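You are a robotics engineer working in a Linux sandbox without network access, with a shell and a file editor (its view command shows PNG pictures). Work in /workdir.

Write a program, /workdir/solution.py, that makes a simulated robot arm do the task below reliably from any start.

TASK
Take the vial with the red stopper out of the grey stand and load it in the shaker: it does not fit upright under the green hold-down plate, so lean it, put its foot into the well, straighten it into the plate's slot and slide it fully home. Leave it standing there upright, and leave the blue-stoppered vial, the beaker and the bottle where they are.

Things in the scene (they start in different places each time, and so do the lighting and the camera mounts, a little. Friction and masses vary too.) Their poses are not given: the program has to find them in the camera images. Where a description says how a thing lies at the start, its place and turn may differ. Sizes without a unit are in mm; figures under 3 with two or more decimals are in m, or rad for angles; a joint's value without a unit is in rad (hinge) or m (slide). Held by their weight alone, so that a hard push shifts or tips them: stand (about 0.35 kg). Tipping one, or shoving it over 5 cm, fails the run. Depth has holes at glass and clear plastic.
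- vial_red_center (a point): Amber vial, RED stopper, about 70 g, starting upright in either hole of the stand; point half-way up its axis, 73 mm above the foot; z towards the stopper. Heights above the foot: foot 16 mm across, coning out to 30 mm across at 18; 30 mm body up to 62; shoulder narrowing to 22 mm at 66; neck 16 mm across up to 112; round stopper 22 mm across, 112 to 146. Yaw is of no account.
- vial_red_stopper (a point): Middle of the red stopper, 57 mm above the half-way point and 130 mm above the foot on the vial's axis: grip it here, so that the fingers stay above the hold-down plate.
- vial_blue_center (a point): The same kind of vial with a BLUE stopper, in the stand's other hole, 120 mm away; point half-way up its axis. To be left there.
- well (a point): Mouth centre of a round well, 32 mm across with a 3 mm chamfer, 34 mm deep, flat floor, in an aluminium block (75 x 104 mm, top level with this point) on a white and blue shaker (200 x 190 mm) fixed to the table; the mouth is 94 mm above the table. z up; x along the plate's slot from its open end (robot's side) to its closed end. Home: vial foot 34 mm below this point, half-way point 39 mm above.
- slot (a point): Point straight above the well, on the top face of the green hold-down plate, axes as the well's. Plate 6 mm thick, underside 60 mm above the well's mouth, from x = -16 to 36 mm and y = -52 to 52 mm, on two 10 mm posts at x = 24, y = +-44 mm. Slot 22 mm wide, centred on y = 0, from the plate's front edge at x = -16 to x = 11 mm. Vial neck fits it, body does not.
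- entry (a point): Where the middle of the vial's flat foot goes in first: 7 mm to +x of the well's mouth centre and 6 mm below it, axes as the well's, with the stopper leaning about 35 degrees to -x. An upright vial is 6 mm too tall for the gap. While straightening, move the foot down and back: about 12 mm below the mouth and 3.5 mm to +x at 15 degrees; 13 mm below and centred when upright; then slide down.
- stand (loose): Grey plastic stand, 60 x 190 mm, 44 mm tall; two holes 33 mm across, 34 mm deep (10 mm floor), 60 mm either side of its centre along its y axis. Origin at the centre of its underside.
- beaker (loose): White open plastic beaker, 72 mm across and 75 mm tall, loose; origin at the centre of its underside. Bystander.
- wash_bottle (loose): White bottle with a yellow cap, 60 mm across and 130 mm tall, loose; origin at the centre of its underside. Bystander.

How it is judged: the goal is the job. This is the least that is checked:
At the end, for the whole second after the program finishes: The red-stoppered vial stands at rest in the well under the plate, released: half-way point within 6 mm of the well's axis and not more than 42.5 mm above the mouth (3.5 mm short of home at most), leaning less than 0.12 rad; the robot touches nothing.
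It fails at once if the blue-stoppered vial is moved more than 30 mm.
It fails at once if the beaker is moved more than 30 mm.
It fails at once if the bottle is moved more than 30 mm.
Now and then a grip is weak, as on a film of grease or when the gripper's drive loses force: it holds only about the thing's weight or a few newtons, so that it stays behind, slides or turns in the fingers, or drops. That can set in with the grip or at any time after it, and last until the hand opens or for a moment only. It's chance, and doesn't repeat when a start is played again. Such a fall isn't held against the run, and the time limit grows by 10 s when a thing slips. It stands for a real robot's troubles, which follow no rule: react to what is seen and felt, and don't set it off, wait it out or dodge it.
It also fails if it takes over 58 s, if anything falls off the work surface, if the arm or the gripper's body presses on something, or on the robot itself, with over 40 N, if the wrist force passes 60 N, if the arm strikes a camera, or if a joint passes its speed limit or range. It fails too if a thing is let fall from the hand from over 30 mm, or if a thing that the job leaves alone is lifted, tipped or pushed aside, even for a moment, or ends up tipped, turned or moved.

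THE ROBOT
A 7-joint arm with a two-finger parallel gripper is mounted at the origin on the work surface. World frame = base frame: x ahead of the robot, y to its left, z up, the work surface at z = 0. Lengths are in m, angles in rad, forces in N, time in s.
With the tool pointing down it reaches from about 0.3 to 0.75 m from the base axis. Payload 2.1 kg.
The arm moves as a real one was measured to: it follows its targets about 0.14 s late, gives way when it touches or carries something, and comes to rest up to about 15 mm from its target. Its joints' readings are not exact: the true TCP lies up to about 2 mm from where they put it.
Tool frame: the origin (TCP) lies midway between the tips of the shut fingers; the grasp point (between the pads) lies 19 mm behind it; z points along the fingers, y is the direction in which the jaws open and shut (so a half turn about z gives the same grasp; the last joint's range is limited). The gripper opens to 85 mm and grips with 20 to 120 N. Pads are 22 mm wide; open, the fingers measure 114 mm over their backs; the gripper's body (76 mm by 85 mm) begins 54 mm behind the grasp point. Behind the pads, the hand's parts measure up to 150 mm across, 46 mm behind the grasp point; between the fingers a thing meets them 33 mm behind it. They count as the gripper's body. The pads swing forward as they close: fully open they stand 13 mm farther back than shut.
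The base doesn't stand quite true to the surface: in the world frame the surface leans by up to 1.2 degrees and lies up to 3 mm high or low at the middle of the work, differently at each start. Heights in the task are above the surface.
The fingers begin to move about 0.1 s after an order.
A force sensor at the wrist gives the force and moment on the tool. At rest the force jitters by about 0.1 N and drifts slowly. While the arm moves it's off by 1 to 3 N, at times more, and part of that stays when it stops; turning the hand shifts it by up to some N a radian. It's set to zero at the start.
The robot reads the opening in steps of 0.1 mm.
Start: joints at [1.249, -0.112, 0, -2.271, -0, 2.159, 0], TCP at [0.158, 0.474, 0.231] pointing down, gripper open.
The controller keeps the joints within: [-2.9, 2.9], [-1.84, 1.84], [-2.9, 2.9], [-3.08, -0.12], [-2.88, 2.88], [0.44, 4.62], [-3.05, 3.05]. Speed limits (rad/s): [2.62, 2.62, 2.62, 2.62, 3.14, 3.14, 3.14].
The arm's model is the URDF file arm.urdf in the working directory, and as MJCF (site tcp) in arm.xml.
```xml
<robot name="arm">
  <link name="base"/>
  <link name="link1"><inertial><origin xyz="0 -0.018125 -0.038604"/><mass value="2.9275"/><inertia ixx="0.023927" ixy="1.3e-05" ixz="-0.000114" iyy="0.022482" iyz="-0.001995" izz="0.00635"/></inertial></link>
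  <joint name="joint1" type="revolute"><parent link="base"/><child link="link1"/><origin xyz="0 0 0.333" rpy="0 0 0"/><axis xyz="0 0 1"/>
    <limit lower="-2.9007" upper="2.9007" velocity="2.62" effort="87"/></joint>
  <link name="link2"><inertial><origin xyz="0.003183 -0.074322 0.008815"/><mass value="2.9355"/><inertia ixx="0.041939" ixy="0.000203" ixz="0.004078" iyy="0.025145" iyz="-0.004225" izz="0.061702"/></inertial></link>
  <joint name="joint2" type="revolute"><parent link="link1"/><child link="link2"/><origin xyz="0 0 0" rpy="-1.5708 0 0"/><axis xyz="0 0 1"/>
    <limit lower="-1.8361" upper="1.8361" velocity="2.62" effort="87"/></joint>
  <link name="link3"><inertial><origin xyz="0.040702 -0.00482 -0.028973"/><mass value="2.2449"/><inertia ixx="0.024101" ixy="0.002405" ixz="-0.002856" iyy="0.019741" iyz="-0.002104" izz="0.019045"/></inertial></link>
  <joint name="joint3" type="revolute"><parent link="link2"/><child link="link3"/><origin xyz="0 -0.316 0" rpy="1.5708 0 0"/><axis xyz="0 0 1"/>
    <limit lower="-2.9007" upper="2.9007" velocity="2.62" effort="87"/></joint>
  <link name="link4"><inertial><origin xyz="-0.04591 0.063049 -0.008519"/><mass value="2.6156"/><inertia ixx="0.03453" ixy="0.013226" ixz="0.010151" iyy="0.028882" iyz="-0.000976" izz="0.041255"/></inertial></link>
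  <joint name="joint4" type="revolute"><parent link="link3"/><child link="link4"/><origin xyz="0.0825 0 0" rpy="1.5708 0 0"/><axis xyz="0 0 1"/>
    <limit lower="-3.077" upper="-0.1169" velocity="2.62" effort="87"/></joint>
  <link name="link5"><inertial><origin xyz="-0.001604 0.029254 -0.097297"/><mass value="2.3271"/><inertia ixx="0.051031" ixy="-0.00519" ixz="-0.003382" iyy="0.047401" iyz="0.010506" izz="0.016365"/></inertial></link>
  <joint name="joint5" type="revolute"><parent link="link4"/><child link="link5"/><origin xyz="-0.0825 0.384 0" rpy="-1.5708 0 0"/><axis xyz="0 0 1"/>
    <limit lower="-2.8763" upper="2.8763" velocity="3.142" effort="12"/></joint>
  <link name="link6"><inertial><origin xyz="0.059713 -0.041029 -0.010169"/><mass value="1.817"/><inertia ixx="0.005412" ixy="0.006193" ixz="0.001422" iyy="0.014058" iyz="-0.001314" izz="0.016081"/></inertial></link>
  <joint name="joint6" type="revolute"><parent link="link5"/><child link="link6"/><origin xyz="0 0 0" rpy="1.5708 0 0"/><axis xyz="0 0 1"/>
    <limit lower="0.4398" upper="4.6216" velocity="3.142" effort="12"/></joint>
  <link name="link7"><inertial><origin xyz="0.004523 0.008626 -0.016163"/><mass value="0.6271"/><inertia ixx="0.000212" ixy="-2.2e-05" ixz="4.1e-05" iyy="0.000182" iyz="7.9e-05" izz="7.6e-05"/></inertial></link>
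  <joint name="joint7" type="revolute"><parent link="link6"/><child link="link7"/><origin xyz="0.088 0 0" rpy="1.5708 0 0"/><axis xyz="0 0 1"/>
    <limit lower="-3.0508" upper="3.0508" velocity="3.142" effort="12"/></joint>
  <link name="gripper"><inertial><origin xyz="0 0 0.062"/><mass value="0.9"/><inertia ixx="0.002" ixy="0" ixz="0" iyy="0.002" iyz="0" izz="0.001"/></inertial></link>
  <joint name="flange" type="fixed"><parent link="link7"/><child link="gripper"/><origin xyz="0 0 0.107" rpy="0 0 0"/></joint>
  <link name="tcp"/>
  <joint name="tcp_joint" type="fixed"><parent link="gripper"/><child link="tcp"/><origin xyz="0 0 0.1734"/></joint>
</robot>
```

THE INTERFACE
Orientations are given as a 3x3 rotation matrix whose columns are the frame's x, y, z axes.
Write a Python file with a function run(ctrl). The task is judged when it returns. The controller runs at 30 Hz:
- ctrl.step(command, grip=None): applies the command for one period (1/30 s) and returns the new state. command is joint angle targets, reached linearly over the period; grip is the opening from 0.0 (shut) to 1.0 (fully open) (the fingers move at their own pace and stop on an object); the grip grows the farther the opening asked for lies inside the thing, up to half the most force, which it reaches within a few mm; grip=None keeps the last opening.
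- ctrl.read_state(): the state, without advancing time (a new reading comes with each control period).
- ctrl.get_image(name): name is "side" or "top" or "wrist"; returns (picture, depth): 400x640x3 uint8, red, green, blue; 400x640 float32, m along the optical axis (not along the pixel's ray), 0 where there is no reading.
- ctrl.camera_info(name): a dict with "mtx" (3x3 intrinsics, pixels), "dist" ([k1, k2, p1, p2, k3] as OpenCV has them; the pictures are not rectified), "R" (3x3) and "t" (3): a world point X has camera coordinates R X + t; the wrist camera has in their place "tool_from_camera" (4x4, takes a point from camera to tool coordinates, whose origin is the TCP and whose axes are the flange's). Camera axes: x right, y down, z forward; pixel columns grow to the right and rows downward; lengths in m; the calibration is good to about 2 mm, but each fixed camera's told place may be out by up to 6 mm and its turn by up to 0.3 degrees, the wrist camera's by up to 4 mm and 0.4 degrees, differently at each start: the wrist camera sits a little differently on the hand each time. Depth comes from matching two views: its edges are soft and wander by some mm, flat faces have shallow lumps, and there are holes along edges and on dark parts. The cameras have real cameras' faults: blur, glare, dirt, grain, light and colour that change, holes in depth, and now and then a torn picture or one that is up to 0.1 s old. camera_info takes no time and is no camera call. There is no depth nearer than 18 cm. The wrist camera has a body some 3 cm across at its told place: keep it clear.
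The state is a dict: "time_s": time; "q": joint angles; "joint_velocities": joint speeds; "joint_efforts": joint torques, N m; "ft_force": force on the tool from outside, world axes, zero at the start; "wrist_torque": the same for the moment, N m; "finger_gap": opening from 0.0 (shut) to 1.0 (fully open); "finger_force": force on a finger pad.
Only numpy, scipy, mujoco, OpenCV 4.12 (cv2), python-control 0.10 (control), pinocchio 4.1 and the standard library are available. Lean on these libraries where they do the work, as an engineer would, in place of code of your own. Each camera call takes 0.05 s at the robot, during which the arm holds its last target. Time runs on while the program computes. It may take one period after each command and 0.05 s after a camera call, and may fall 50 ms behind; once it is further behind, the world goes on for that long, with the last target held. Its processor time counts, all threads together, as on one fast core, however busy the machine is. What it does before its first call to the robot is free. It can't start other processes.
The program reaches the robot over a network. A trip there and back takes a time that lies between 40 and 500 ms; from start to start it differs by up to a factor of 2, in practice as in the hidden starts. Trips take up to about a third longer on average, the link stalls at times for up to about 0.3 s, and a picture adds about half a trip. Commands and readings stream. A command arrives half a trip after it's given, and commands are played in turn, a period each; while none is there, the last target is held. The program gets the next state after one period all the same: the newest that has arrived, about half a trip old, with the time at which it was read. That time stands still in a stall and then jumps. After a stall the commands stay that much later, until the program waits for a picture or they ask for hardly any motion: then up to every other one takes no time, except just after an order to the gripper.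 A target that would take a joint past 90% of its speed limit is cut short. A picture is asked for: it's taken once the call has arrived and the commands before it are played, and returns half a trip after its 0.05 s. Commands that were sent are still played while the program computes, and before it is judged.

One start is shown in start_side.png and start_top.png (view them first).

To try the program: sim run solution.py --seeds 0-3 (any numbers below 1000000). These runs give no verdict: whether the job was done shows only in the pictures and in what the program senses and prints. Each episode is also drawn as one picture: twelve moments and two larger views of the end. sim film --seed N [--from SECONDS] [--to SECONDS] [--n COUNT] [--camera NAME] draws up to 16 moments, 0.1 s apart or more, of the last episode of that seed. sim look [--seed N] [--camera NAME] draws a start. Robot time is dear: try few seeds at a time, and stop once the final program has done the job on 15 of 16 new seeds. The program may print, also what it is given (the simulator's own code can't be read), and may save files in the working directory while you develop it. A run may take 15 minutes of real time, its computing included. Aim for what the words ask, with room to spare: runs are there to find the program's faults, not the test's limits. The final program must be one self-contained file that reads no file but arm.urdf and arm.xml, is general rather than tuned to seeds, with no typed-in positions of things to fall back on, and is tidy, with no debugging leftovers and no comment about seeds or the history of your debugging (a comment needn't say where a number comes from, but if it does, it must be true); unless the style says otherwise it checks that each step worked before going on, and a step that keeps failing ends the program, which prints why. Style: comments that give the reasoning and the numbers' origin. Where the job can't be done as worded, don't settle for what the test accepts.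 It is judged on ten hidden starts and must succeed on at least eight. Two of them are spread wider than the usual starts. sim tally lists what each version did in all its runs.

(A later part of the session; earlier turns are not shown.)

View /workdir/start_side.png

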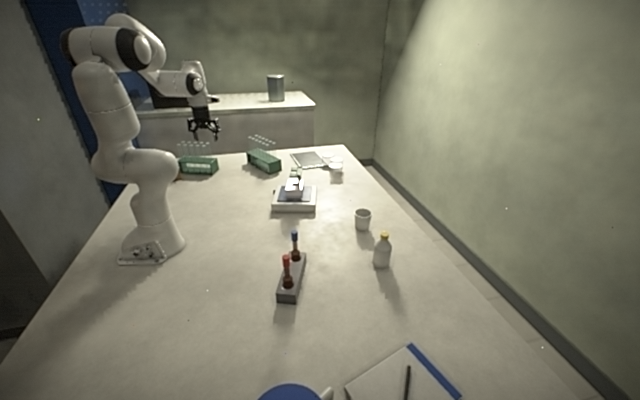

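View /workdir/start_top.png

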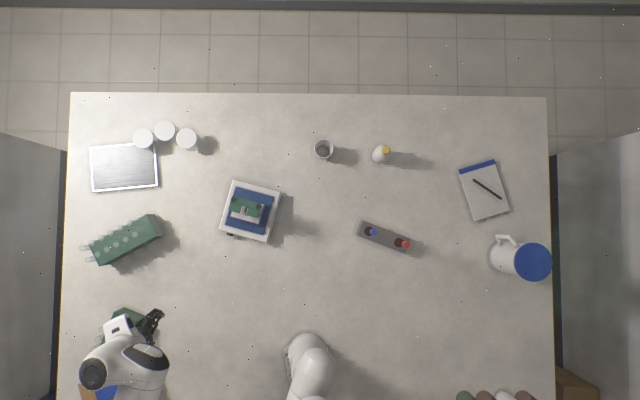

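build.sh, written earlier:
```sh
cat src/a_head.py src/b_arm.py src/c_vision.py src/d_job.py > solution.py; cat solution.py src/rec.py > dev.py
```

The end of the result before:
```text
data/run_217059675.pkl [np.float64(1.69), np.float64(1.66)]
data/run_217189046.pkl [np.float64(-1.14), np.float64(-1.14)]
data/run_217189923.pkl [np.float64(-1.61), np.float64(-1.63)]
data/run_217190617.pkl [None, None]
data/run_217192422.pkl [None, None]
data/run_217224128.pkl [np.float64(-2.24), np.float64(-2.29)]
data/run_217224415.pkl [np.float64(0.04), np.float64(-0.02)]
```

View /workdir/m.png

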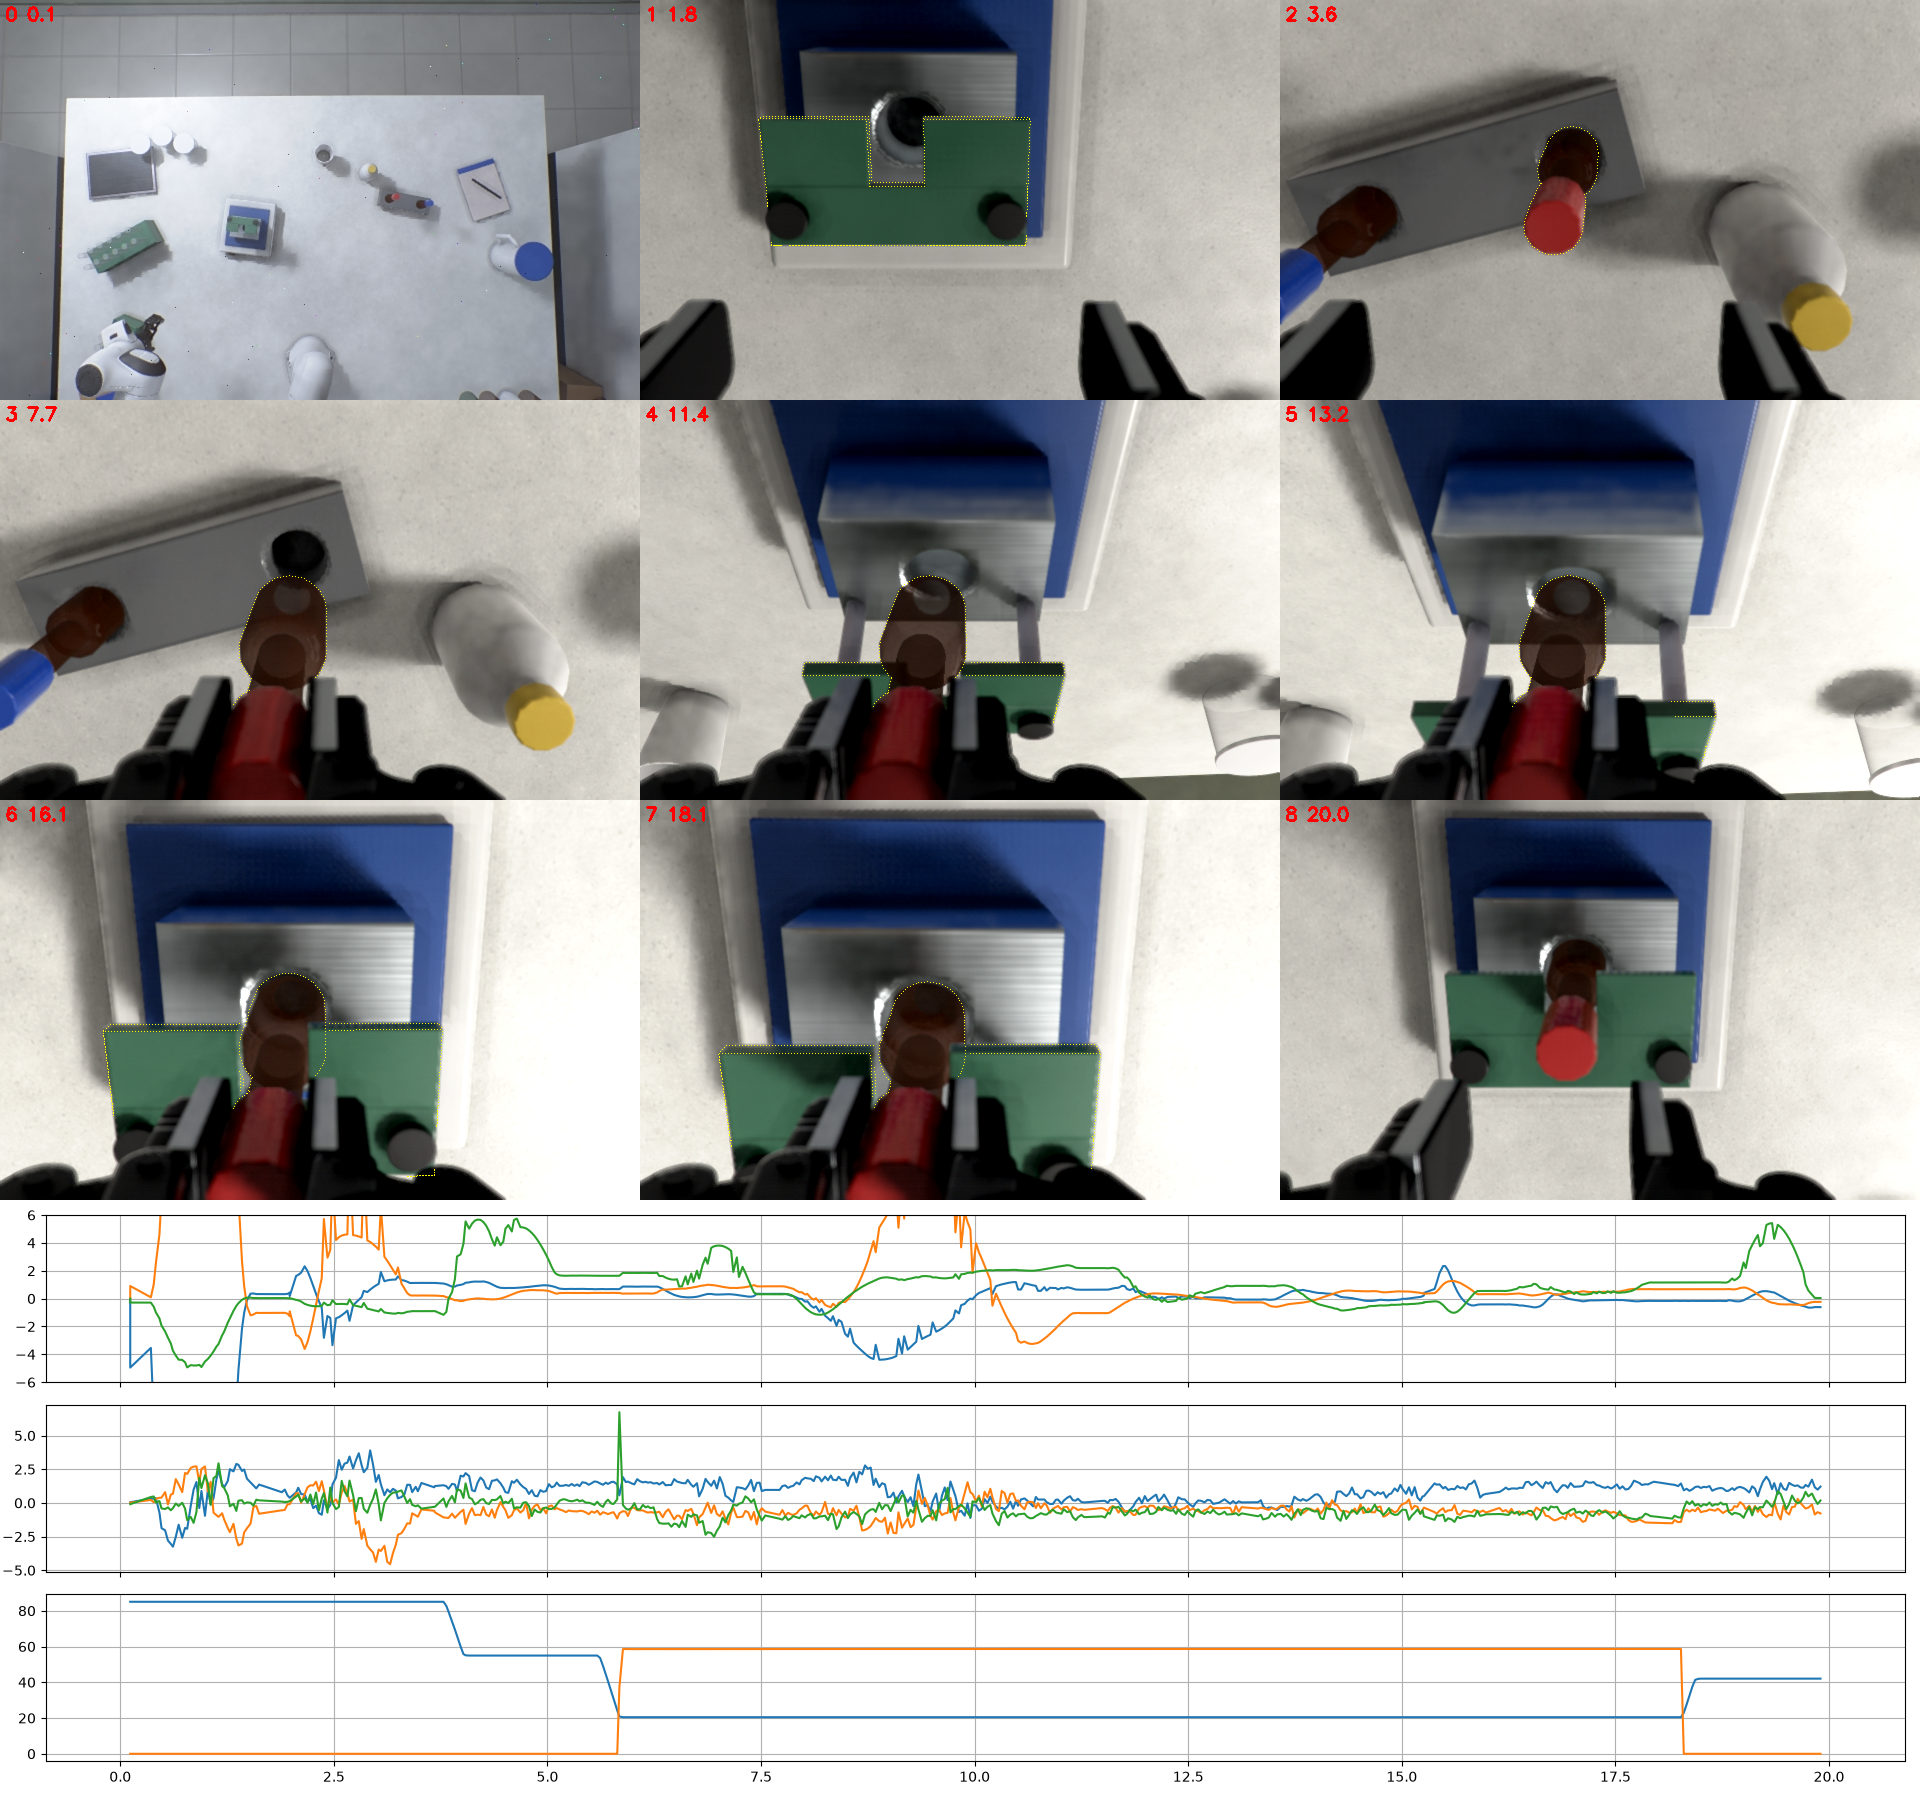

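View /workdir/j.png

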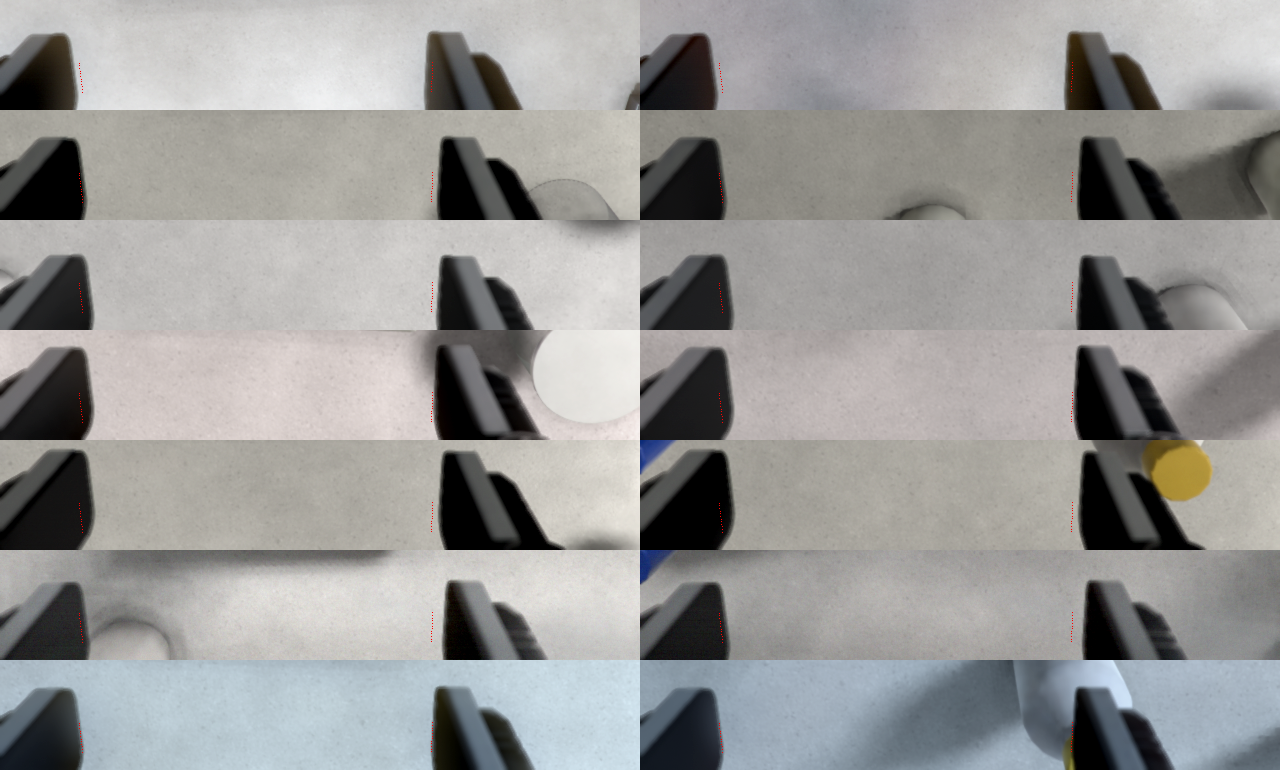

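```bash
cd /workdir; python - <<'E'
s=open('src/c_vision.py').read()
a=s.index('def jaw_midplane')
s=s[:a]+'''def mount_error(view, tool):
    """How far the wrist camera sits from its told place (tool axes), or None if unclear.

    The fully open fingers are a gauge that the camera always sees: the near, inner
    corners of their tips are at x = -11, y = +-42.5, z = -13 mm.
    """
    grey, steps = view.rgb.sum(2), np.arange(-35, 35.1, 0.25)

    def border(pixels, outward):
        """Where the dark finger ends, searching outwards through each of the pixels."""
        at = (pixels[:, None] + steps[:, None] * outward).transpose(2, 0, 1)[::-1]
        rise = gaussian_filter1d(map_coordinates(grey, at, order=1, mode="nearest"), 6, axis=1, order=1)
        strong = (rise > 0.5 * rise.max(1, keepdims=True)) & (rise >= np.roll(rise, 1, axis=1))
        offsets = steps[len(steps) - 1 - np.argmax(strong[:, ::-1], axis=1)]     # the outermost strong rise
        return np.median(offsets) if np.ptp(offsets) < 4 else np.nan

    corners, rays = np.array([[-11, 42.5, -13], [-11, -42.5, -13]]) * MM, []
    for corner, inward in zip(corners, (1, -1)):
        pixel = view.project(apply(tool, corner))[0]
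        inner_edge = view.project(apply(tool, corner + np.outer(np.linspace(7, 13, 9) * MM, [1, 0, 0])))
        pixel[0] += inward * border(inner_edge, np.array([inward, 0]))
        pixel[1] -= border(pixel - np.outer(np.linspace(10, 20, 9), [inward, 0]), np.array([0, -1]))
        if np.isnan(pixel).any():
            return None
        rays.append(view.rays(pixel)[0] @ tool[:3, :3])
    depth = FULL_OPENING / (rays[0][1] - rays[1][1])
    error = corners.mean(0) - depth * np.mean(rays, axis=0) - apply(inv(tool), view.eye)
    return error if np.linalg.norm(error) < 10 * MM else None

'''
open('src/c_vision.py','w').write(s)
E
sh build.sh; sed -i 's/j=jaw_midplane(v,T,.085);out.append(j and round(j\*1e3,2))/j=mount_error(v,T);out.append(None if j is None else np.round(j*1e3,1))/' t2.py; python t2.py
```

```text
data/run_217059675.pkl [array([-2.7, -1.7,  0.4]), array([-2.6, -1.7,  0.6])]
data/run_217189046.pkl [array([-0.7,  1.1,  1.3]), array([-0.7,  1.1,  1.4])]
data/run_217189923.pkl [array([-3.9,  1.6, -0.6]), array([-3.9,  1.6, -0.5])]
data/run_217190617.pkl [None, array([-0.7,  1.1, -4.1])]
data/run_217192422.pkl [array([ 1.2,  2. , -3.5]), None]
data/run_217224128.pkl [array([-1.2,  2.2,  2.6]), array([-1.1,  2.2,  2.7])]
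data/run_217224415.pkl [array([-1.4, -0.1,  0.2]), array([-1.2,  0. ,  0.6])]
```

```bash
cd /workdir; python - <<'E'
s=open('src/c_vision.py').read()
s=s.replace("        return np.median(offsets) if np.ptp(offsets) < 4 else np.nan","        low, middle, high = np.percentile(offsets, [20, 50, 80])\n        return middle if high - low < 3 else np.nan")
s=s.replace('''    """Convex solid of revolution from (height, diameter) pairs in mm."""''','''    """Convex solid of revolution from (height, diameter) pairs in mm.

    Round things show flat facets in the pictures, so are taken as 1 % slimmer.
    """''')
s=s.replace("np.c_[d / 2 * np.cos(a), d / 2 * np.sin(a), np.full(32, h)]","np.c_[0.495 * d * np.cos(a), 0.495 * d * np.sin(a), np.full(32, h)]")
s=s.replace("def fit_plate(view, guess, screens, spread, turn):","def fit_plate(view, guess, screens, spread, rise, turn):").replace("[spread, spread, spread, 0.003","[spread, spread, rise, 0.003")
s=s.replace("PLATE_MIDDLE = ","GRASP_POINT = np.array([0, 0, GRIP_HEIGHT])\nPLATE_MIDDLE = ")
s=s.replace("; halves split by the slot are joined","")
s=s.replace("def spot_stoppers(view, table):\n    \"\"\"Tops of the red","def spot_stoppers(view, table):\n    \"\"\"Places of the red")
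s+='''
def stopper_centre(points, axis, eye):
    """Middle of the stopper, from depth points on it and the direction of its axis."""
    def distances(centre):
        along = (points - centre) @ axis
        across = np.linalg.norm(points - centre - np.outer(along, axis), axis=1)
        return np.maximum(across - 11 * MM, np.abs(along - 1 * MM) - 15 * MM - 0 * MM)

    middle = np.median(points, axis=0)
    start = middle + 12 * MM * unit(middle - eye)
    return least_squares(lambda c: np.r_[distances(c), 0.3 * (c - start)], start, loss="soft_l1", f_scale=MM).x


def axis_from_glass(view, centre, table):
    """Axis of a fallen vial: glass has no depth, so try directions for the one that runs along amber."""
    image = np.clip(view.colour("vial"), 0, 0.12)
    R = frame(table.up, [1, 0, 0])
    axes = np.array([R @ (np.cos(pitch) * heading(yaw) + [0, 0, np.sin(pitch)])
                     for yaw in np.arange(0, 360, 2) * DEG for pitch in np.array([0, 12, -12, 25, -25, 40]) * DEG])
    feet = centre - GRIP_HEIGHT * axes
    axes = axes[table.height(feet) > 2 * MM]

    def amber(distances):
        pixels = view.project(centre - axes[:, None] * distances[:, None] * MM)
        return map_coordinates(image, pixels.T[::-1], order=1).reshape(len(axes), -1).mean(1)

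    if len(axes) == 0:
        return None
    # Amber as far as the foot, none beyond; and of equals, the more level.
    score = amber(np.linspace(25, 126, 24)) - 0.3 * amber(np.linspace(136, 150, 4)) - 0.01 * np.abs(axes @ table.up)
    best = score > score.max() - 0.002
    return unit(axes[best].mean(0)) if score.max() > 0.03 else None

'''
s=s.replace("np.abs(along - 1 * MM) - 15 * MM - 0 * MM","np.abs(along + 1 * MM) - 17 * MM")
open('src/c_vision.py','w').write(s)

s=open('src/b_arm.py').read()
a=s.index('    def can_reach');b=s.index('    def _step')
s=s[:a]+'''    def solve(self, target):
        """Joint angles for a pose far from the present one: elbow up, wrist turned least."""
        bearing = np.arctan2(target[1, 3], target[0, 3])
        for wrist in (0, 1.8, -1.8):
            try:
                return self.ik(target, [bearing, 0, 0, -2.2, 0, 2.2, wrist], centring=0.3)
            except Unreachable:
                continue
        raise Unreachable(target)

'''+s[b:]
s=s.replace('''raise Failure(f"the hand cannot reach {np.round(target[:3, 3], 3)}")''','raise Unreachable(target)')
s=s.replace('''class Arm:''','''class Unreachable(Failure):
    def __init__(self, target):
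        super().__init__(f"the hand cannot take the pose needed at {np.round(target[:3, 3], 3)}")


class Arm:''')
a=s.index('    def swing');b=s.index('    def hold')
s=s[:a]+'''    def swing(self, q, stop=None):
        """A joint-space move, for when the hand is above everything."""
        duration = 0.5 + 1.2 * np.abs(q - self.ref).max()
        return self.follow_joints(self.ref + ramp(duration)[:, None] * (q - self.ref), stop)

'''+s[b:]
s=s.replace('''        """Drops what is left of a move and rests where the arm is."""
        self.ref''','''        """Drops what is left of a move and rests where the arm is, pressing on nothing."""
        self.hold(0.2)      # commands already sent are still to be played
        self.ref''')
open('src/b_arm.py','w').write(s)
E
cat > src/d_job.py <<'E'

# ------------------------------------------------------------------- the job

# Foot x, foot z (mm, well frame), lean (degrees), seconds to get there. These are
# the task's way-points, shifted to where the vial's outline clears rim and plate
# best: by about 3 mm all the way.
APPROACH = (-15, 20, 34, 0.8)
OVER_RIM = (-3, 10, 34, 0.6)
ENTRY = (6.5, -5, 34, 0.8)
STRAIGHTEN = [(5, -8, 25, 0.7), (3.5, -11, 15, 0.6), (0, -13, 0, 1.0)]

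CARRY_HEIGHT = 120 * MM     # of the foot: about that of the approach point
LOOK_BACKOFF = 105 * MM     # from a grasp: puts the stopper beyond the 18 cm that depth needs
GRASP_OPENING = 50 * MM
RELEASE_OPENING = 42 * MM
GOOD_FIT = 0.6              # right fits measured 0.7 to 1.0, wrong ones under 0.5
JAM_FORCE = 9.0             # well above the sensor's 1 to 3 N error in motion
FIRM_GRIP = 40.0            # a sound grip reads about 59 N
ATTEMPTS = 5

# The hand as balls (x, y, z, radius in mm, tool frame), with the fingers at the
# release opening: tips, knuckles, body, camera and wrist.
HAND = np.array([(0, y, z, r) for side in (-1, 1) for y, z, r in
                 ((side * 28, -10, 11), (side * 30, -30, 13), (side * 52, -68, 23))]
                + [(0, 0, -110, 48), (0, 0, -160, 48), (-78, -17, -142, 25), (0, 0, -220, 58), (0, 0, -280, 70)]) * MM


class Slip(Exception):
    """The vial is not where it should be; a fresh grip may put that right."""


def leaning(x, z, lean):
    """The vial's pose in the well's frame."""
    return pose([x * MM, 0, z * MM], rot("y", -lean * DEG))


def grasp(tilt, setback=PAD_SETBACK):
    """vial_from_tool for a grip on the stopper, the wrist tilted towards the vial's +x."""
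    return pose(GRASP_POINT, rot("y", tilt) @ FLIP) @ pose([0, 0, setback])


def backed_off(tool, distance):
    return tool @ pose([0, 0, -distance])


class Job:
    def __init__(self, ctrl):
        self.ctrl = ctrl
        self.arm = Arm(ctrl)
        self.park = self.arm.ref        # the start pose hides nothing from the top camera
        self.wrist = ctrl.camera_info("wrist")
        self.tool_from_camera = np.array(self.wrist["tool_from_camera"])
        self.calibrated = False
        self.held = None                # tool_from_vial, while it is gripped

    def say(self, text):
        print(f"{self.arm.time:5.1f} s  {text}")

    @property
    def up(self):
        return self.well[:3, 2]

    def raised(self, T, distance):
        return pose(self.up * distance) @ T

    # ---- looking

    def top_view(self):
        info = self.ctrl.camera_info("top")
        return View(*self.ctrl.get_image("top"), info, inv(pose(info["t"], info["R"])))

    def wrist_view(self):
        self.arm.come_to_rest()
        picture, depth = self.ctrl.get_image("wrist")
        self.arm.state = self.ctrl.read_state()
        tool = self.arm.tool
        view = View(picture, depth, self.wrist, tool @ self.tool_from_camera)
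        if not self.calibrated and self.arm.gap > FULL_OPENING - MM:
            error = mount_error(view, tool)
            if error is not None:
                self.tool_from_camera[:3, 3] += error
                self.calibrated = True
                view = View(picture, depth, self.wrist, tool @ self.tool_from_camera)
        return view

    def fingers(self):
        return [apply(self.arm.tool, block) for block in finger_blocks(self.arm.gap)]

    def survey(self):
        """Rough places of everything, good to about 15 mm, from the top camera."""
        for _ in range(5):
            view = self.top_view()
            cloud = view.whole_cloud(3)
            self.table = Table(cloud[::4])
            self.well, stoppers = spot_shaker(view, self.table), spot_stoppers(view, self.table)
            if self.well is not None and stoppers:
                break
        else:
            raise Failure("the top camera does not show both the shaker and the two vials")
        red, blue = stoppers
        self.hole = self.table.at(red, STAND_FLOOR)
        self.red_before = cv2.dilate((view.colour("red") > 0.06).astype(np.uint8), np.ones((5, 5)))
        # Everything that stands on the table, less the red vial and the arm itself.
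        heights = self.table.height(cloud)
        is_vial = (np.linalg.norm((cloud - red)[:, :2], axis=1) < 40 * MM) & (heights > 55 * MM)
        self.clutter = np.vstack([cloud[(heights > 25 * MM) & (heights < 0.2) & ~is_vial],
                                  blue + lathe((6, 30))[::4]])

    def measure_shaker(self):
        for _ in range(3):
            # The plate then fills the middle of the picture, clear of the fingers.
            self.arm.swing(self.arm.solve(self.well @ pose([15 * MM, 10 * MM, PLATE_TOP + 90 * MM], FLIP)))
            view = self.wrist_view()
            table = Table(view.whole_cloud(8))
            guess = spot_shaker(view, table, least=5000)
            if guess is None:
                continue
            self.well, quality = fit_plate(view, guess, self.fingers(), 5 * MM, 0.5 * MM, 0.1)
            if quality > GOOD_FIT:
                self.table = table
                self.well_leaning = self.well
                return
        raise Failure("the wrist camera cannot make out the hold-down plate")

    def choose_tilt(self):
        """Leaning towards the base folds the elbow; near it, a tilted grip leans the hand less."""
        for tilt in np.array([0, 6, 12, 18, 24]) * DEG:
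            try:
                q = self.arm.solve(self.well @ leaning(*APPROACH[:3]) @ grasp(tilt))
            except Unreachable:
                continue
            if q[3] > JOINT_LOW[3] + 0.17:
                return tilt
        raise Failure("the shaker is out of the arm's reach for a leaning vial")

    def look_at(self, point):
        """Opens the hand and hovers over a stopper at that point, above all else."""
        self.arm.opening = FULL_OPENING
        height = max(self.table.height(point) + LOOK_BACKOFF - PAD_SETBACK, 0.21)
        tool = pose(self.table.at(point, height), frame(self.up, point) @ FLIP)
        self.arm.swing(self.arm.solve(tool))

    def identify(self):
        """Looks from where the hand is. Returns (place, pose of the vial), or None if it is not seen."""
        view = self.wrist_view()
        for pixels in view.blobs("red", 0.12, 350)[:2]:
            points = view.cloud(pixels[::max(1, len(pixels) // 400)])
            for place, guess, freedom in self.explanations(view, pixels, points):
                shift, turn = freedom
                vial, quality = fit_outline(view, "vial", [VIAL], guess, GRASP_POINT,
                                            [*shift, turn, turn, 1e-3], self.fingers(), {0: 6 * MM, 1: 6 * MM})
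                self.say(f"DBG {place} q {quality:.2f} {vial[:3,3]} {vial[:3,2]} d {(apply(inv(guess)@vial,GRASP_POINT)-GRASP_POINT)/MM}")
                # In the well, block and plate hide a good third of the outline.
                if quality > (0.45 if place == "well" else GOOD_FIT):
                    return place, vial
        return None

    def explanations(self, view, pixels, points):
        """Poses that would put the stopper at a red patch, each with how far a fit may shift and turn it."""
        has_depth = len(points) >= 30
        centre = stopper_centre(points, self.up, view.eye) if has_depth else None
        standing = view.at_height(pixels.mean(0), self.table, STAND_FLOOR + GRIP_HEIGHT)[0]
        at_its_height = not has_depth or abs(self.table.height(centre) - STAND_FLOOR - GRIP_HEIGHT) < 10 * MM
        if np.linalg.norm((standing - self.hole)[:2]) < 35 * MM and at_its_height:
            # Its height is best known from the table round it.
            table = Table(view.whole_cloud(8))
            standing = view.at_height(pixels.mean(0), table, STAND_FLOOR + GRIP_HEIGHT)[0]
            guess = pose(table.at(standing, STAND_FLOOR), frame(table.up, self.hole))
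            yield "stand", guess, ([5 * MM, 5 * MM, 0.3 * MM], 0.02)
        if not has_depth:
            return
        from_well = centre - apply(self.well, [0, 0, -10 * MM])
        if 95 * MM < np.linalg.norm(from_well) < 145 * MM and angle_between(from_well, self.up) < 50 * DEG:
            place, axis, x_hint, turn = "well", unit(from_well), self.well[:3, 0], 0.02
        else:
            place, axis, x_hint, turn = "loose", axis_from_glass(view, centre, self.table), self.up, 0.05
        if axis is not None:
            centre = stopper_centre(points, axis, view.eye)
            yield place, pose(centre - GRIP_HEIGHT * axis, frame(axis, x_hint)), ([2 * MM, 2 * MM, 0.7 * MM], turn)

    def search_from_top(self):
        """A red patch that was not there at the start, or else the vial's old place."""
        self.arm.swing(self.park)
        self.arm.come_to_rest()
        view = self.top_view()
        for pixels in view.blobs("red", 0.1, 6):
            points = view.cloud(pixels)
            point = np.median(points, axis=0) if len(points) > 2 else view.at_height(pixels.mean(0), self.table, 0.02)[0]
            is_new = self.red_before[pixels[:, 1], pixels[:, 0]].mean() < 0.5
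            if is_new and -0.02 < self.table.height(point) < 0.24 and 0.2 < np.hypot(*point[:2]) < 0.85:
                return point
        return self.hole + GRIP_HEIGHT * self.up

    def find_vial(self, near):
        """Finds the vial wherever it is, starting with the stopper's likeliest place."""
        previous = None
        for misses in range(6):
            self.look_at(near)
            seen = self.identify() or self.identify()       # a picture can be torn
            if seen is None:
                near, previous = self.search_from_top(), None
                continue
            place, vial = seen
            near = apply(vial, GRASP_POINT)
            # A loose vial may still be rolling: it has to be seen twice in one place.
            if place != "loose" or (previous is not None and np.linalg.norm(near - previous) < 5 * MM):
                return place, vial
            previous = near
        raise Failure("the red vial is not to be found at rest")

    def measure_held(self, view):
        """Updates the vial's pose in the hand; returns how far that moved its foot."""
        expected = self.arm.tool @ self.held
        # Pads fix the vial sideways; it can slide along its axis and turn about the jaws' axis.
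        def fit(guess, slide):
            search = {1: 3 * MM, 4: 0.15, **({2: slide} if slide else {})}
            return fit_outline(view, "vial", [VIAL], guess, GRASP_POINT,
                               [1.5 * MM, 2 * MM, slide / 3 + 0.2 * MM, 0.02, 0.05, 1e-3], self.fingers(), search)

        vial, quality = fit(expected, 8 * MM)
        for turn, slide in ((0, -14), (0.25, -4), (0.5, -4), (-0.25, -4), (0.25, -16)):
            if quality < 0.75:
                R = rot("y", turn)
                guess = expected @ pose(GRASP_POINT - R @ (GRASP_POINT - [0, 0, slide * MM]), R)
                vial, quality = max((vial, quality), fit(guess, 8 * MM), key=lambda result: result[1])
        change = inv(expected) @ vial
        self.say(f"DBG held shift {(apply(change,GRASP_POINT)-GRASP_POINT)/MM} foot {change[:3,3]/MM} q {quality:.2f} F {self.arm.state['finger_force']:.1f}")
        if quality < GOOD_FIT:
            return None
        # A slide shows only faintly from the camera, so a small one is taken for noise.
        if abs(change[2, 3]) < 2.5 * MM and abs(change[0, 3]) < 15 * MM:
            vial = fit(expected, 0)[0]
        self.held = inv(self.arm.tool) @ vial
        return np.linalg.norm(vial[:3, 3] - expected[:3, 3])

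    def check_held(self):
        """A picture in which the held vial is measured, and how far its foot has strayed."""
        for _ in range(3):
            view = self.wrist_view()
            if self.lost():
                raise Slip("the vial has left the fingers")
            strayed = self.measure_held(view)
            if strayed is not None:
                return view, strayed
        raise Slip("the camera cannot make out the vial in the fingers")

    def remeasure_well(self, view, guess):
        """The well as this picture has it, or the guess if the plate does not show clearly."""
        screens = self.fingers()
        if self.held is not None:
            screens += [apply(self.arm.tool @ self.held, solid) for solid in VIAL]
        well, quality = fit_plate(view, guess, screens, 4 * MM, 1.5 * MM, 0.01)
        self.say(f"DBG well change {(inv(guess)@well)[:3,3]/MM} q {quality:.2f}")
        return well if quality > GOOD_FIT else guess

    # ---- moving

    def lost(self):
        return self.arm.gap < 12 * MM       # narrower than any part of the vial

    def guarded(self, keys, times, limit=JAM_FORCE, learn=True):
        """Moves the held vial. Returns False, at rest, if it meets more than the limit's force."""
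        before = self.arm.force
        done = self.arm.move(keys, times, lambda: self.lost() or np.linalg.norm(self.arm.force - before) > limit, learn)
        if not done:
            self.arm.stay()
        if self.lost():
            raise Slip("the vial has left the fingers")
        return done

    def clearance(self, tool, floor):
        """Least distance of the hand from the clutter higher than floor, each point of it a column."""
        balls = apply(tool, HAND[:, :3])
        points = self.clutter[self.clutter[:, 2] > floor]
        offsets = balls[:, None] - points
        offsets[..., 2] = np.maximum(offsets[..., 2], 0)
        return (np.linalg.norm(offsets, axis=2) - HAND[:, 3:]).min(initial=0.05)

    def grip(self, vial, target, opening, via=45 * MM):
        arm = self.arm
        arm.opening = opening
        before = arm.force
        way = np.linalg.norm(pose_error(backed_off(target, via), arm.target) * np.repeat([1, 0.15], 3))
        if not arm.move([backed_off(target, via), target], [0.4 + way / 0.25, 0.7],
                        lambda: np.linalg.norm(arm.force - before) > JAM_FORCE + 3):
            arm.stay()
            raise Slip("the hand met something on its way to the stopper")
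        arm.settle()
        arm.opening = 0.0       # asks for the full grip, and lets the gap tell of a loss
        for _ in range(round(1.5 / DT)):
            arm.hold(DT)
            if arm.state["finger_force"] > 5 or self.lost():
                break
        arm.hold(0.2)
        if not 16 * MM < arm.gap < 26 * MM:
            raise Slip(f"the fingers closed to {arm.gap / MM:.0f} mm, not on the 22 mm stopper")
        self.held = inv(arm.tool) @ vial
        arm.load = VIAL_WEIGHT

    def let_go(self):
        """Opens and rises clear. Returns where the stopper was last thought to be."""
        arm = self.arm
        stopper = apply(arm.tool, [0, 0, -PAD_SETBACK])
        arm.opening, arm.load, self.held = max(RELEASE_OPENING, arm.gap), 0.0, None
        for _ in range(round(1.5 / DT)):
            arm.hold(DT)
            if arm.gap > RELEASE_OPENING - 3 * MM:
                break
        else:
            raise Failure("the fingers do not open")
        # First back along the fingers until they are past the stopper, then straight up.
        clear = backed_off(arm.target, 40 * MM)
        rise = np.clip(0.26 - self.table.height(clear[:3, 3]), 0.01, 0.22)
        arm.move([clear, self.raised(clear, max(rise, LOOK_BACKOFF - 40 * MM))], [0.6, 0.4 + rise / 0.3])
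        return stopper

    def carry(self, goal):
        """Takes the foot to goal on a level curve round everything tall, in from the vial's -x side."""
        start = self.arm.target @ self.held
        a, b = start[:3, 3], goal[:3, 3]
        plate = apply(self.well, box((-16, 36), (-52, -26, 0, 26, 52), (60,)))
        tall = self.clutter[self.table.height(self.clutter) > 65 * MM]
        tall = tall[np.linalg.norm((tall - self.well[:3, 3])[:, :2], axis=1) > 0.15]
        others, shaker = cKDTree(tall[:, :2]), cKDTree(plate[:, :2])
        # The curve is laid from the stand to the front of the shaker, whichever way it is run.
        outward = np.linalg.norm(b - self.well[:3, 3]) < np.linalg.norm(a - self.well[:3, 3])
        far, near = (a, b) if outward else (b, a)

        def curve(bend, u):
            u = u[:, None]
            return ((1 - u) ** 3 * far + 3 * (1 - u) ** 2 * u * (far + bend)
                    + 3 * (1 - u) * u * u * (near - 0.12 * self.well[:3, 0]) + u ** 3 * near)

        def length(bend):
            return np.linalg.norm(np.diff(curve(bend, np.linspace(0, 1, 40)), axis=0), axis=1).sum()

        def cost(bend):
            points = curve(bend, np.linspace(0, 1, 40))[:, :2]
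            crowding = (np.maximum(0.08 - others.query(points)[0], 0).max()
                        + np.maximum(0.06 - shaker.query(points[:30])[0], 0).max()
                        + np.maximum(0.33 - np.hypot(*points.T), 0).max())
            return length(bend) + 20 * crowding

        bend = min((r * heading(yaw) for r in (0.08, 0.16, 0.28) for yaw in np.arange(16) * np.pi / 8), key=cost)
        u = ramp(1.0 + length(bend) / 0.35)
        # The vial leans only near the shaker: there the elbow is known to have room for it.
        share = u ** 2 if outward else 1 - (1 - u) ** 2
        turns = Slerp([0, 1], Rotation.from_matrix([start[:3, :3], goal[:3, :3]]))(np.clip(share, 0, 1)).as_matrix()
        poses = [pose(p, R) @ inv(self.held) for p, R in zip(curve(bend, u if outward else 1 - u), turns)]
        if not self.arm.follow(poses, self.lost):
            self.arm.stay()
            raise Slip("the vial fell on the way")

    # ---- the steps

    def over_hole(self, x_hint, height=CARRY_HEIGHT):
        return pose(self.hole + (height - STAND_FLOOR) * self.up, frame(self.up, x_hint))

    def take_from_stand(self, vial):
        self.hole = vial[:3, 3]
        target = vial @ grasp(self.tilt)
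        self.grip(vial, target, GRASP_OPENING)
        free = self.raised(target, 40 * MM)
        if not self.guarded([free, self.raised(target, CARRY_HEIGHT - STAND_FLOOR)], [0.6, 0.6]):
            raise Slip("the vial sticks in the stand")
        _, strayed = self.check_held()
        if strayed > 5 * MM or self.arm.state["finger_force"] < FIRM_GRIP:
            self.put_in_stand()
            raise Slip("the grip was weak, so the vial is back in the stand")

    def put_in_stand(self):
        """From above the hole. The 16 mm foot finds the 33 mm hole from up to 8 mm off."""
        def tool_for(height):
            return self.over_hole((self.arm.target @ self.held)[:3, 0], height) @ inv(self.held)

        for _ in range(3):
            self.guarded([tool_for(58 * MM)], [1.2])        # 14 mm above the stand's top
            if self.check_held()[1] > 3 * MM:
                self.guarded([tool_for(58 * MM)], [0.6])
            self.guarded([tool_for(STAND_FLOOR - 2 * MM)], [1.3], limit=4.0, learn=False)
            if (self.arm.tool @ self.held)[2, 3] - self.hole[2] < 15 * MM:
                return
        raise Failure("the vial will not go back into the stand")

    def take_loose(self, vial):
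        """Stands a fallen vial in the stand, from where the usual grip can be had."""
        arm, floor = self.arm, apply(vial, GRASP_POINT)[2] - 3 * MM
        # The hand is tilted off the vertical, so that it need not be level to stand
        # the vial up. The vial's x points down, which keeps the camera above it.
        vial = vial @ pose(R=rot("z", np.pi))
        best = None
        for tilt in np.array([45, 60, 75]) * DEG:
            # So near the tips that their lowest corner stays 3 mm above what the vial lies on.
            hold = grasp(-tilt, (12 * MM - 11 * MM * np.cos(tilt)) / np.sin(tilt))
            target = vial @ hold
            try:
                q = arm.solve(self.raised(backed_off(target, 45 * MM), 0.18))
                arm.ik(target, q)
                room, q_stand = self.stand_up_pose(hold)
            except Unreachable:
                continue
            room = min(room, *(self.clearance(backed_off(target, d), floor) for d in (0, 45 * MM)), 10 * MM)
            if best is None or room > best[0]:
                best = room, target, q, q_stand
        if best is None or best[0] < -4 * MM:
            raise Failure("the vial lies where the hand cannot get at it")
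        _, target, q, q_stand = best
        arm.swing(q)
        self.grip(vial, target, RELEASE_OPENING)
        self.guarded([self.raised(target, 0.02), self.raised(target, 0.29 - self.table.height(target[:3, 3]))], [0.5, 1.2])
        if not arm.swing(q_stand, self.lost):
            arm.stay()
        self.check_held()
        self.put_in_stand()

    def stand_up_pose(self, hold):
        """(room, joint angles) for holding the vial upright over the stand, from its freest side."""
        options = []
        for yaw in np.arange(12) * 30 * DEG:
            above, inside = (self.over_hole(heading(yaw), height) @ hold for height in (0.19, STAND_FLOOR))
            try:
                q = self.arm.solve(above)
                low = self.arm.ik(inside, q)
            except Unreachable:
                continue
            ease = min(np.minimum(low - JOINT_LOW, JOINT_HIGH - low).min(), 0.5)
            room = self.clearance(inside, self.hole[2] + 50 * MM)
            options.append((min(room, 0.03) + 0.05 * ease - 0.003 * np.abs(q - self.arm.ref).max(), room, q))
        if not options:
            raise Unreachable(pose(self.hole))
        return max(options, key=lambda option: option[0])[1:]

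    def tool_at(self, x, z, lean):
        """The joints' errors put the well 3 to 4 mm apart for the upright and the leaning hand: blend the two."""
        share = min(lean / ENTRY[2], 1)
        well = pose((1 - share) * self.well[:3, 3] + share * self.well_leaning[:3, 3], self.well[:3, :3])
        return well @ leaning(x, z, lean) @ inv(self.held)

    def pass_through(self, way):
        return self.guarded([self.tool_at(*point[:3]) for point in way], [point[3] for point in way])

    def steady_at_approach(self):
        """Measures vial and well together. A vial that has shifted must then be seen to stay put."""
        for _ in range(3):
            view, strayed = self.check_held()
            self.well_leaning = self.remeasure_well(view, self.well_leaning)
            stopper = apply(self.held, GRASP_POINT)
            turned = angle_between(self.held[:3, 2], inv(grasp(self.tilt))[:3, 2])
            if stopper[2] > -PAD_SETBACK + 12 * MM or turned > 12 * DEG:
                return False
            if strayed < 3 * MM:
                return True
            try:
                self.pass_through([APPROACH])
            except Unreachable:
                return False
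        return False

    def lean_in(self):
        for _ in range(3):
            if not self.steady_at_approach():
                self.carry(self.over_hole(self.hole))
                self.put_in_stand()
                raise Slip("the vial shifted in the fingers, so it is back in the stand")
            if self.pass_through([OVER_RIM, ENTRY]):
                view, _ = self.check_held()
                self.well_leaning = self.remeasure_well(view, self.well_leaning)
                foot = (inv(self.well_leaning) @ self.arm.tool @ self.held)[:3, 3]
                self.say(f"DBG entry foot {foot/MM}")
                if np.hypot(*foot[:2]) < 12 * MM and foot[2] < 1 * MM:
                    if self.pass_through(STRAIGHTEN):
                        return
                    self.pass_through([ENTRY[:3] + (1.5,)])
            self.say("the vial did not go in freely; backing out")
            self.pass_through([OVER_RIM, APPROACH])
        raise Failure("the vial will not go into the well")

    def take_in_well(self, vial):
        """A vial left standing or leaning in the well is gripped where it is and straightened."""
        lean = angle_between(vial[:3, 2], self.up) / DEG
        self.grip(vial, vial @ grasp(self.tilt), RELEASE_OPENING)
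        if lean > 10:
            way = [point for point in [ENTRY, *STRAIGHTEN] if point[2] < lean + 5]
            if not self.pass_through([way[0][:3] + (1.2,), *way[1:]]):
                raise Slip("the vial jams as it is straightened")

    def slide_home(self):
        """Down until the floor is felt. The soft arm needs some mm beyond it to press with 3 N."""
        self.well = self.remeasure_well(self.wrist_view(), self.well)
        foot = (inv(self.well) @ self.arm.tool @ self.held)[:3, 3] / MM
        self.say(f"DBG upright foot {foot}")
        floor = -WELL_DEPTH / MM
        keys = [self.tool_at(0, z, 0) for z in (max(foot[2] - 2, floor + 5), floor + 4)]
        if self.guarded(keys, [0.4, 0.7]):
            self.guarded([self.tool_at(0, floor - 7, 0)], [1.2], limit=3.0, learn=False)
        self.arm.stay()
        self.say(f"DBG home foot {(inv(self.well) @ self.arm.tool @ self.held)[:3, 3] / MM}")

    def is_home(self):
        """Judged from the stopper against the plate in one picture, with the hand clear."""
        for _ in range(3):
            view = self.wrist_view()
            well = self.remeasure_well(view, self.well)
            patches = view.blobs("red", 0.12, 350)
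            points = view.cloud(patches[0][::8]) if patches else []
            if len(points) < 30:
                continue
            # The plate's height from the same depth picture, so that its errors cancel.
            seen = apply(inv(well), view.whole_cloud(4))
            on_plate = np.all(np.abs(seen - PLATE_MIDDLE) < np.array([22, 48, 6]) * MM, axis=1)
            level = np.median(seen[on_plate, 2]) - PLATE_TOP if on_plate.sum() > 30 else 0.0
            x, y, z = apply(inv(well), stopper_centre(points, self.up, view.eye))
            short, aside = z - level - (GRIP_HEIGHT - WELL_DEPTH), np.hypot(x, y)
            self.say(f"stopper {short / MM:+.1f} mm from its height at home, {aside / MM:.1f} mm off the well's axis")
            self.say(f"DBG level {level/MM:.1f} {x/MM:.1f} {y/MM:.1f}")
            if abs(short) < 2.5 * MM and aside < 7 * MM:
                return True
        return False

    def do(self):
        self.survey()
        self.measure_shaker()
        self.tilt = self.choose_tilt()
        near = self.hole + GRIP_HEIGHT * self.up
        for _ in range(ATTEMPTS):
            try:
                place, vial = self.find_vial(near)
                if place == "loose":
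                    self.take_loose(vial)
                    raise Slip("the fallen vial stands in the stand again")
                if place == "stand":
                    self.take_from_stand(vial)
                    self.carry(self.well @ leaning(*APPROACH[:3]))
                    self.lean_in()
                else:
                    self.take_in_well(vial)
                self.slide_home()
            except Slip as why:
                self.say(f"{why}; going for a fresh grip")
                near = self.let_go()
                continue
            near = self.let_go()
            if self.is_home():
                self.say("done: the vial stands home in the well")
                return
            self.say("the vial is not home; going for a fresh grip")
        raise Failure(f"the vial is still not home after {ATTEMPTS} grips")


def run(ctrl):
    try:
        Job(ctrl).do()
    except Failure as why:
        print(f"Stopped: {why}.")
E
sh build.sh; python t2.py; sim run dev.py --seeds 8-11
```

```text
data/run_217059675.pkl [array([-2.7, -1.7,  0.4]), array([-2.6, -1.7,  0.6])]
data/run_217189046.pkl [array([-0.7,  1.1,  1.3]), array([-0.7,  1.1,  1.4])]
data/run_217189923.pkl [array([-3.9,  1.6, -0.6]), array([-3.9,  1.6, -0.5])]
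data/run_217190617.pkl [None, array([-0.7,  1.1, -4.1])]
data/run_217192422.pkl [array([ 1.2,  2. , -3.5]), None]
data/run_217224128.pkl [array([-1.2,  2.2,  2.6]), array([-1.1,  2.2,  2.7])]
data/run_217224415.pkl [array([-1.4, -0.1,  0.2]), array([-1.2,  0. ,  0.6])]
seed 8: ran (21.31 s, 0.29 s of it while the program computed)
  peaks (forces smoothed over 0.04 s; joint_speed as a share of its limit): {'wrist_N': 2.7, 'joint_speed': 0.48}
  printed:
      4.0 s  DBG stand q 0.86 [ 0.584 -0.199  0.009] [0.004 0.008 1.   ] d [-0.696  0.297 -0.017]
      8.1 s  DBG held shift [ 0.07   0.888 -0.331] foot [-0.225  1.08  -0.331] q 0.99 F 58.6
     10.7 s  DBG held shift [ 0.087  0.19  -0.246] foot [ 0.092 -0.142 -0.246] q 0.97 F 58.6
     10.7 s  DBG well change [-2.998  0.886 -0.645] q 0.99
     12.7 s  DBG held shift [-0.111 -0.07  -0.126] foot [ 0.059  0.002 -0.126] q 1.00 F 58.6
     12.7 s  DBG well change [-0.411  0.287 -0.111] q 0.96
     12.7 s  DBG entry foot [ 6.474 -0.727 -3.86 ]
     15.4 s  DBG well change [-0.689  0.359  0.75 ] q 0.79
     15.4 s  DBG upright foot [  1.332  -0.407 -14.072]
     18.1 s  DBG home foot [  1.292   0.109 -35.636]
     19.9 s  DBG well change [ 0.458 -0.572  0.312] q 0.82
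     19.9 s  stopper -0.5 mm from its height at home, 1.3 mm off the well's axis
     19.9 s  DBG level -1.9 1.2 -0.3
     19.9 s  done: the vial stands home in the well
    data/run_217580306.pkl
seed 9: ran (20.91 s, 0.28 s of it while the program computed)
  peaks (forces smoothed over 0.04 s; joint_speed as a share of its limit): {'wrist_N': 2.53, 'joint_speed': 0.47}
  printed:
      3.9 s  DBG stand q 0.86 [ 0.639 -0.229  0.009] [0.016 0.013 1.   ] d [-1.017  0.329 -0.011]
      7.9 s  DBG held shift [ 0.681  1.051 -0.826] foot [ 0.429  1.103 -0.826] q 0.99 F 58.6
     10.4 s  DBG held shift [ 0.406 -0.015 -0.754] foot [ 0.071 -0.126 -0.754] q 0.98 F 58.7
     10.4 s  DBG well change [-2.914  3.008 -0.916] q 0.94
     12.1 s  DBG held shift [ 0.23  -0.075 -0.838] foot [ 0.177 -0.118 -0.838] q 0.99 F 58.7
     12.1 s  DBG well change [-0.382  0.228  0.031] q 0.94
     12.1 s  DBG entry foot [ 6.859 -0.515 -4.51 ]
     14.8 s  DBG well change [-0.186  1.248  1.331] q 0.80
     14.8 s  DBG upright foot [  1.154  -0.529 -14.962]
     17.7 s  DBG home foot [  1.372   0.003 -35.375]
     19.5 s  DBG well change [-0.601 -0.568  0.595] q 0.85
     19.5 s  stopper -0.4 mm from its height at home, 2.3 mm off the well's axis
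     19.5 s  DBG level -2.2 2.2 -0.5
     19.5 s  done: the vial stands home in the well
    data/run_217578456.pkl
seed 10: ran (21.44 s, 0.14 s of it while the program computed)
  peaks (forces smoothed over 0.04 s; joint_speed as a share of its limit): {'wrist_N': 4.37, 'joint_speed': 0.41}
  printed:
      4.2 s  DBG stand q 0.86 [ 0.482 -0.295  0.009] [0.016 0.006 1.   ] d [-0.718  0.233 -0.011]
      8.2 s  DBG held shift [ 0.389  1.145 -0.561] foot [-0.055  1.413 -0.56 ] q 1.00 F 58.6
     11.4 s  DBG held shift [ 0.241  0.006 -0.397] foot [-0.151 -0.157 -0.397] q 1.00 F 58.6
     11.4 s  DBG well change [-3.016  1.851 -0.997] q 0.98
     13.3 s  DBG held shift [ 0.099 -0.037 -0.643] foot [ 0.207 -0.096 -0.643] q 1.00 F 58.6
     13.3 s  DBG well change [ 0.255  0.623 -0.049] q 1.00
     13.3 s  DBG entry foot [ 7.472 -1.615 -4.404]
     15.9 s  DBG well change [-0.693  1.081  3.517] q 0.83
     15.9 s  DBG upright foot [  2.422  -1.209 -19.676]
     18.3 s  DBG home foot [  2.274  -0.851 -35.953]
     20.1 s  DBG well change [ 0.066 -0.749  0.72 ] q 0.84
     20.1 s  stopper -0.2 mm from its height at home, 1.7 mm off the well's axis
     20.1 s  DBG level -2.6 1.6 -0.7
     20.1 s  done: the vial stands home in the well
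    data/run_217579441.pkl
seed 11: ran (21.81 s, 0.18 s of it while the program computed)
  peaks (forces smoothed over 0.04 s; joint_speed as a share of its limit): {'wrist_N': 2.68, 'joint_speed': 0.49}
  printed:
      4.2 s  DBG stand q 0.95 [ 0.561 -0.334  0.007] [-0.013  0.01   1.   ] d [-0.842 -0.148 -0.005]
      8.2 s  DBG held shift [-0.021 -0.174  0.179] foot [-0.763  0.247  0.182] q 0.96 F 58.6
     11.3 s  DBG held shift [ 0.073 -0.035  0.005] foot [-0.011 -0.017  0.005] q 1.00 F 58.6
     11.3 s  DBG well change [-1.796  1.334 -0.378] q 0.98
     13.0 s  DBG held shift [-0.088 -0.055 -0.023] foot [ 0.027  0.019 -0.023] q 0.99 F 58.6
     13.0 s  DBG well change [-0.359  0.332 -0.122] q 0.97
     13.0 s  DBG entry foot [ 6.905 -0.648 -4.28 ]
     15.8 s  DBG well change [-1.192  0.603  1.873] q 0.83
     15.8 s  DBG upright foot [  1.814  -0.2   -14.976]
     18.5 s  DBG home foot [  1.457  -0.172 -36.788]
     20.4 s  DBG well change [ 0.541 -0.403 -0.035] q 0.82
     20.4 s  stopper -0.1 mm from its height at home, 2.1 mm off the well's axis
     20.4 s  DBG level -2.5 1.9 -0.8
     20.4 s  done: the vial stands home in the well
    data/run_217580079.pkl
seed 8 drawn, picture: /workdir/pics/film_15_8.png
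seed 9 drawn, picture: /workdir/pics/film_15_9.png
seed 10 drawn, picture: /workdir/pics/film_15_10.png
seed 11 drawn, picture: /workdir/pics/film_15_11.png
4 run
```

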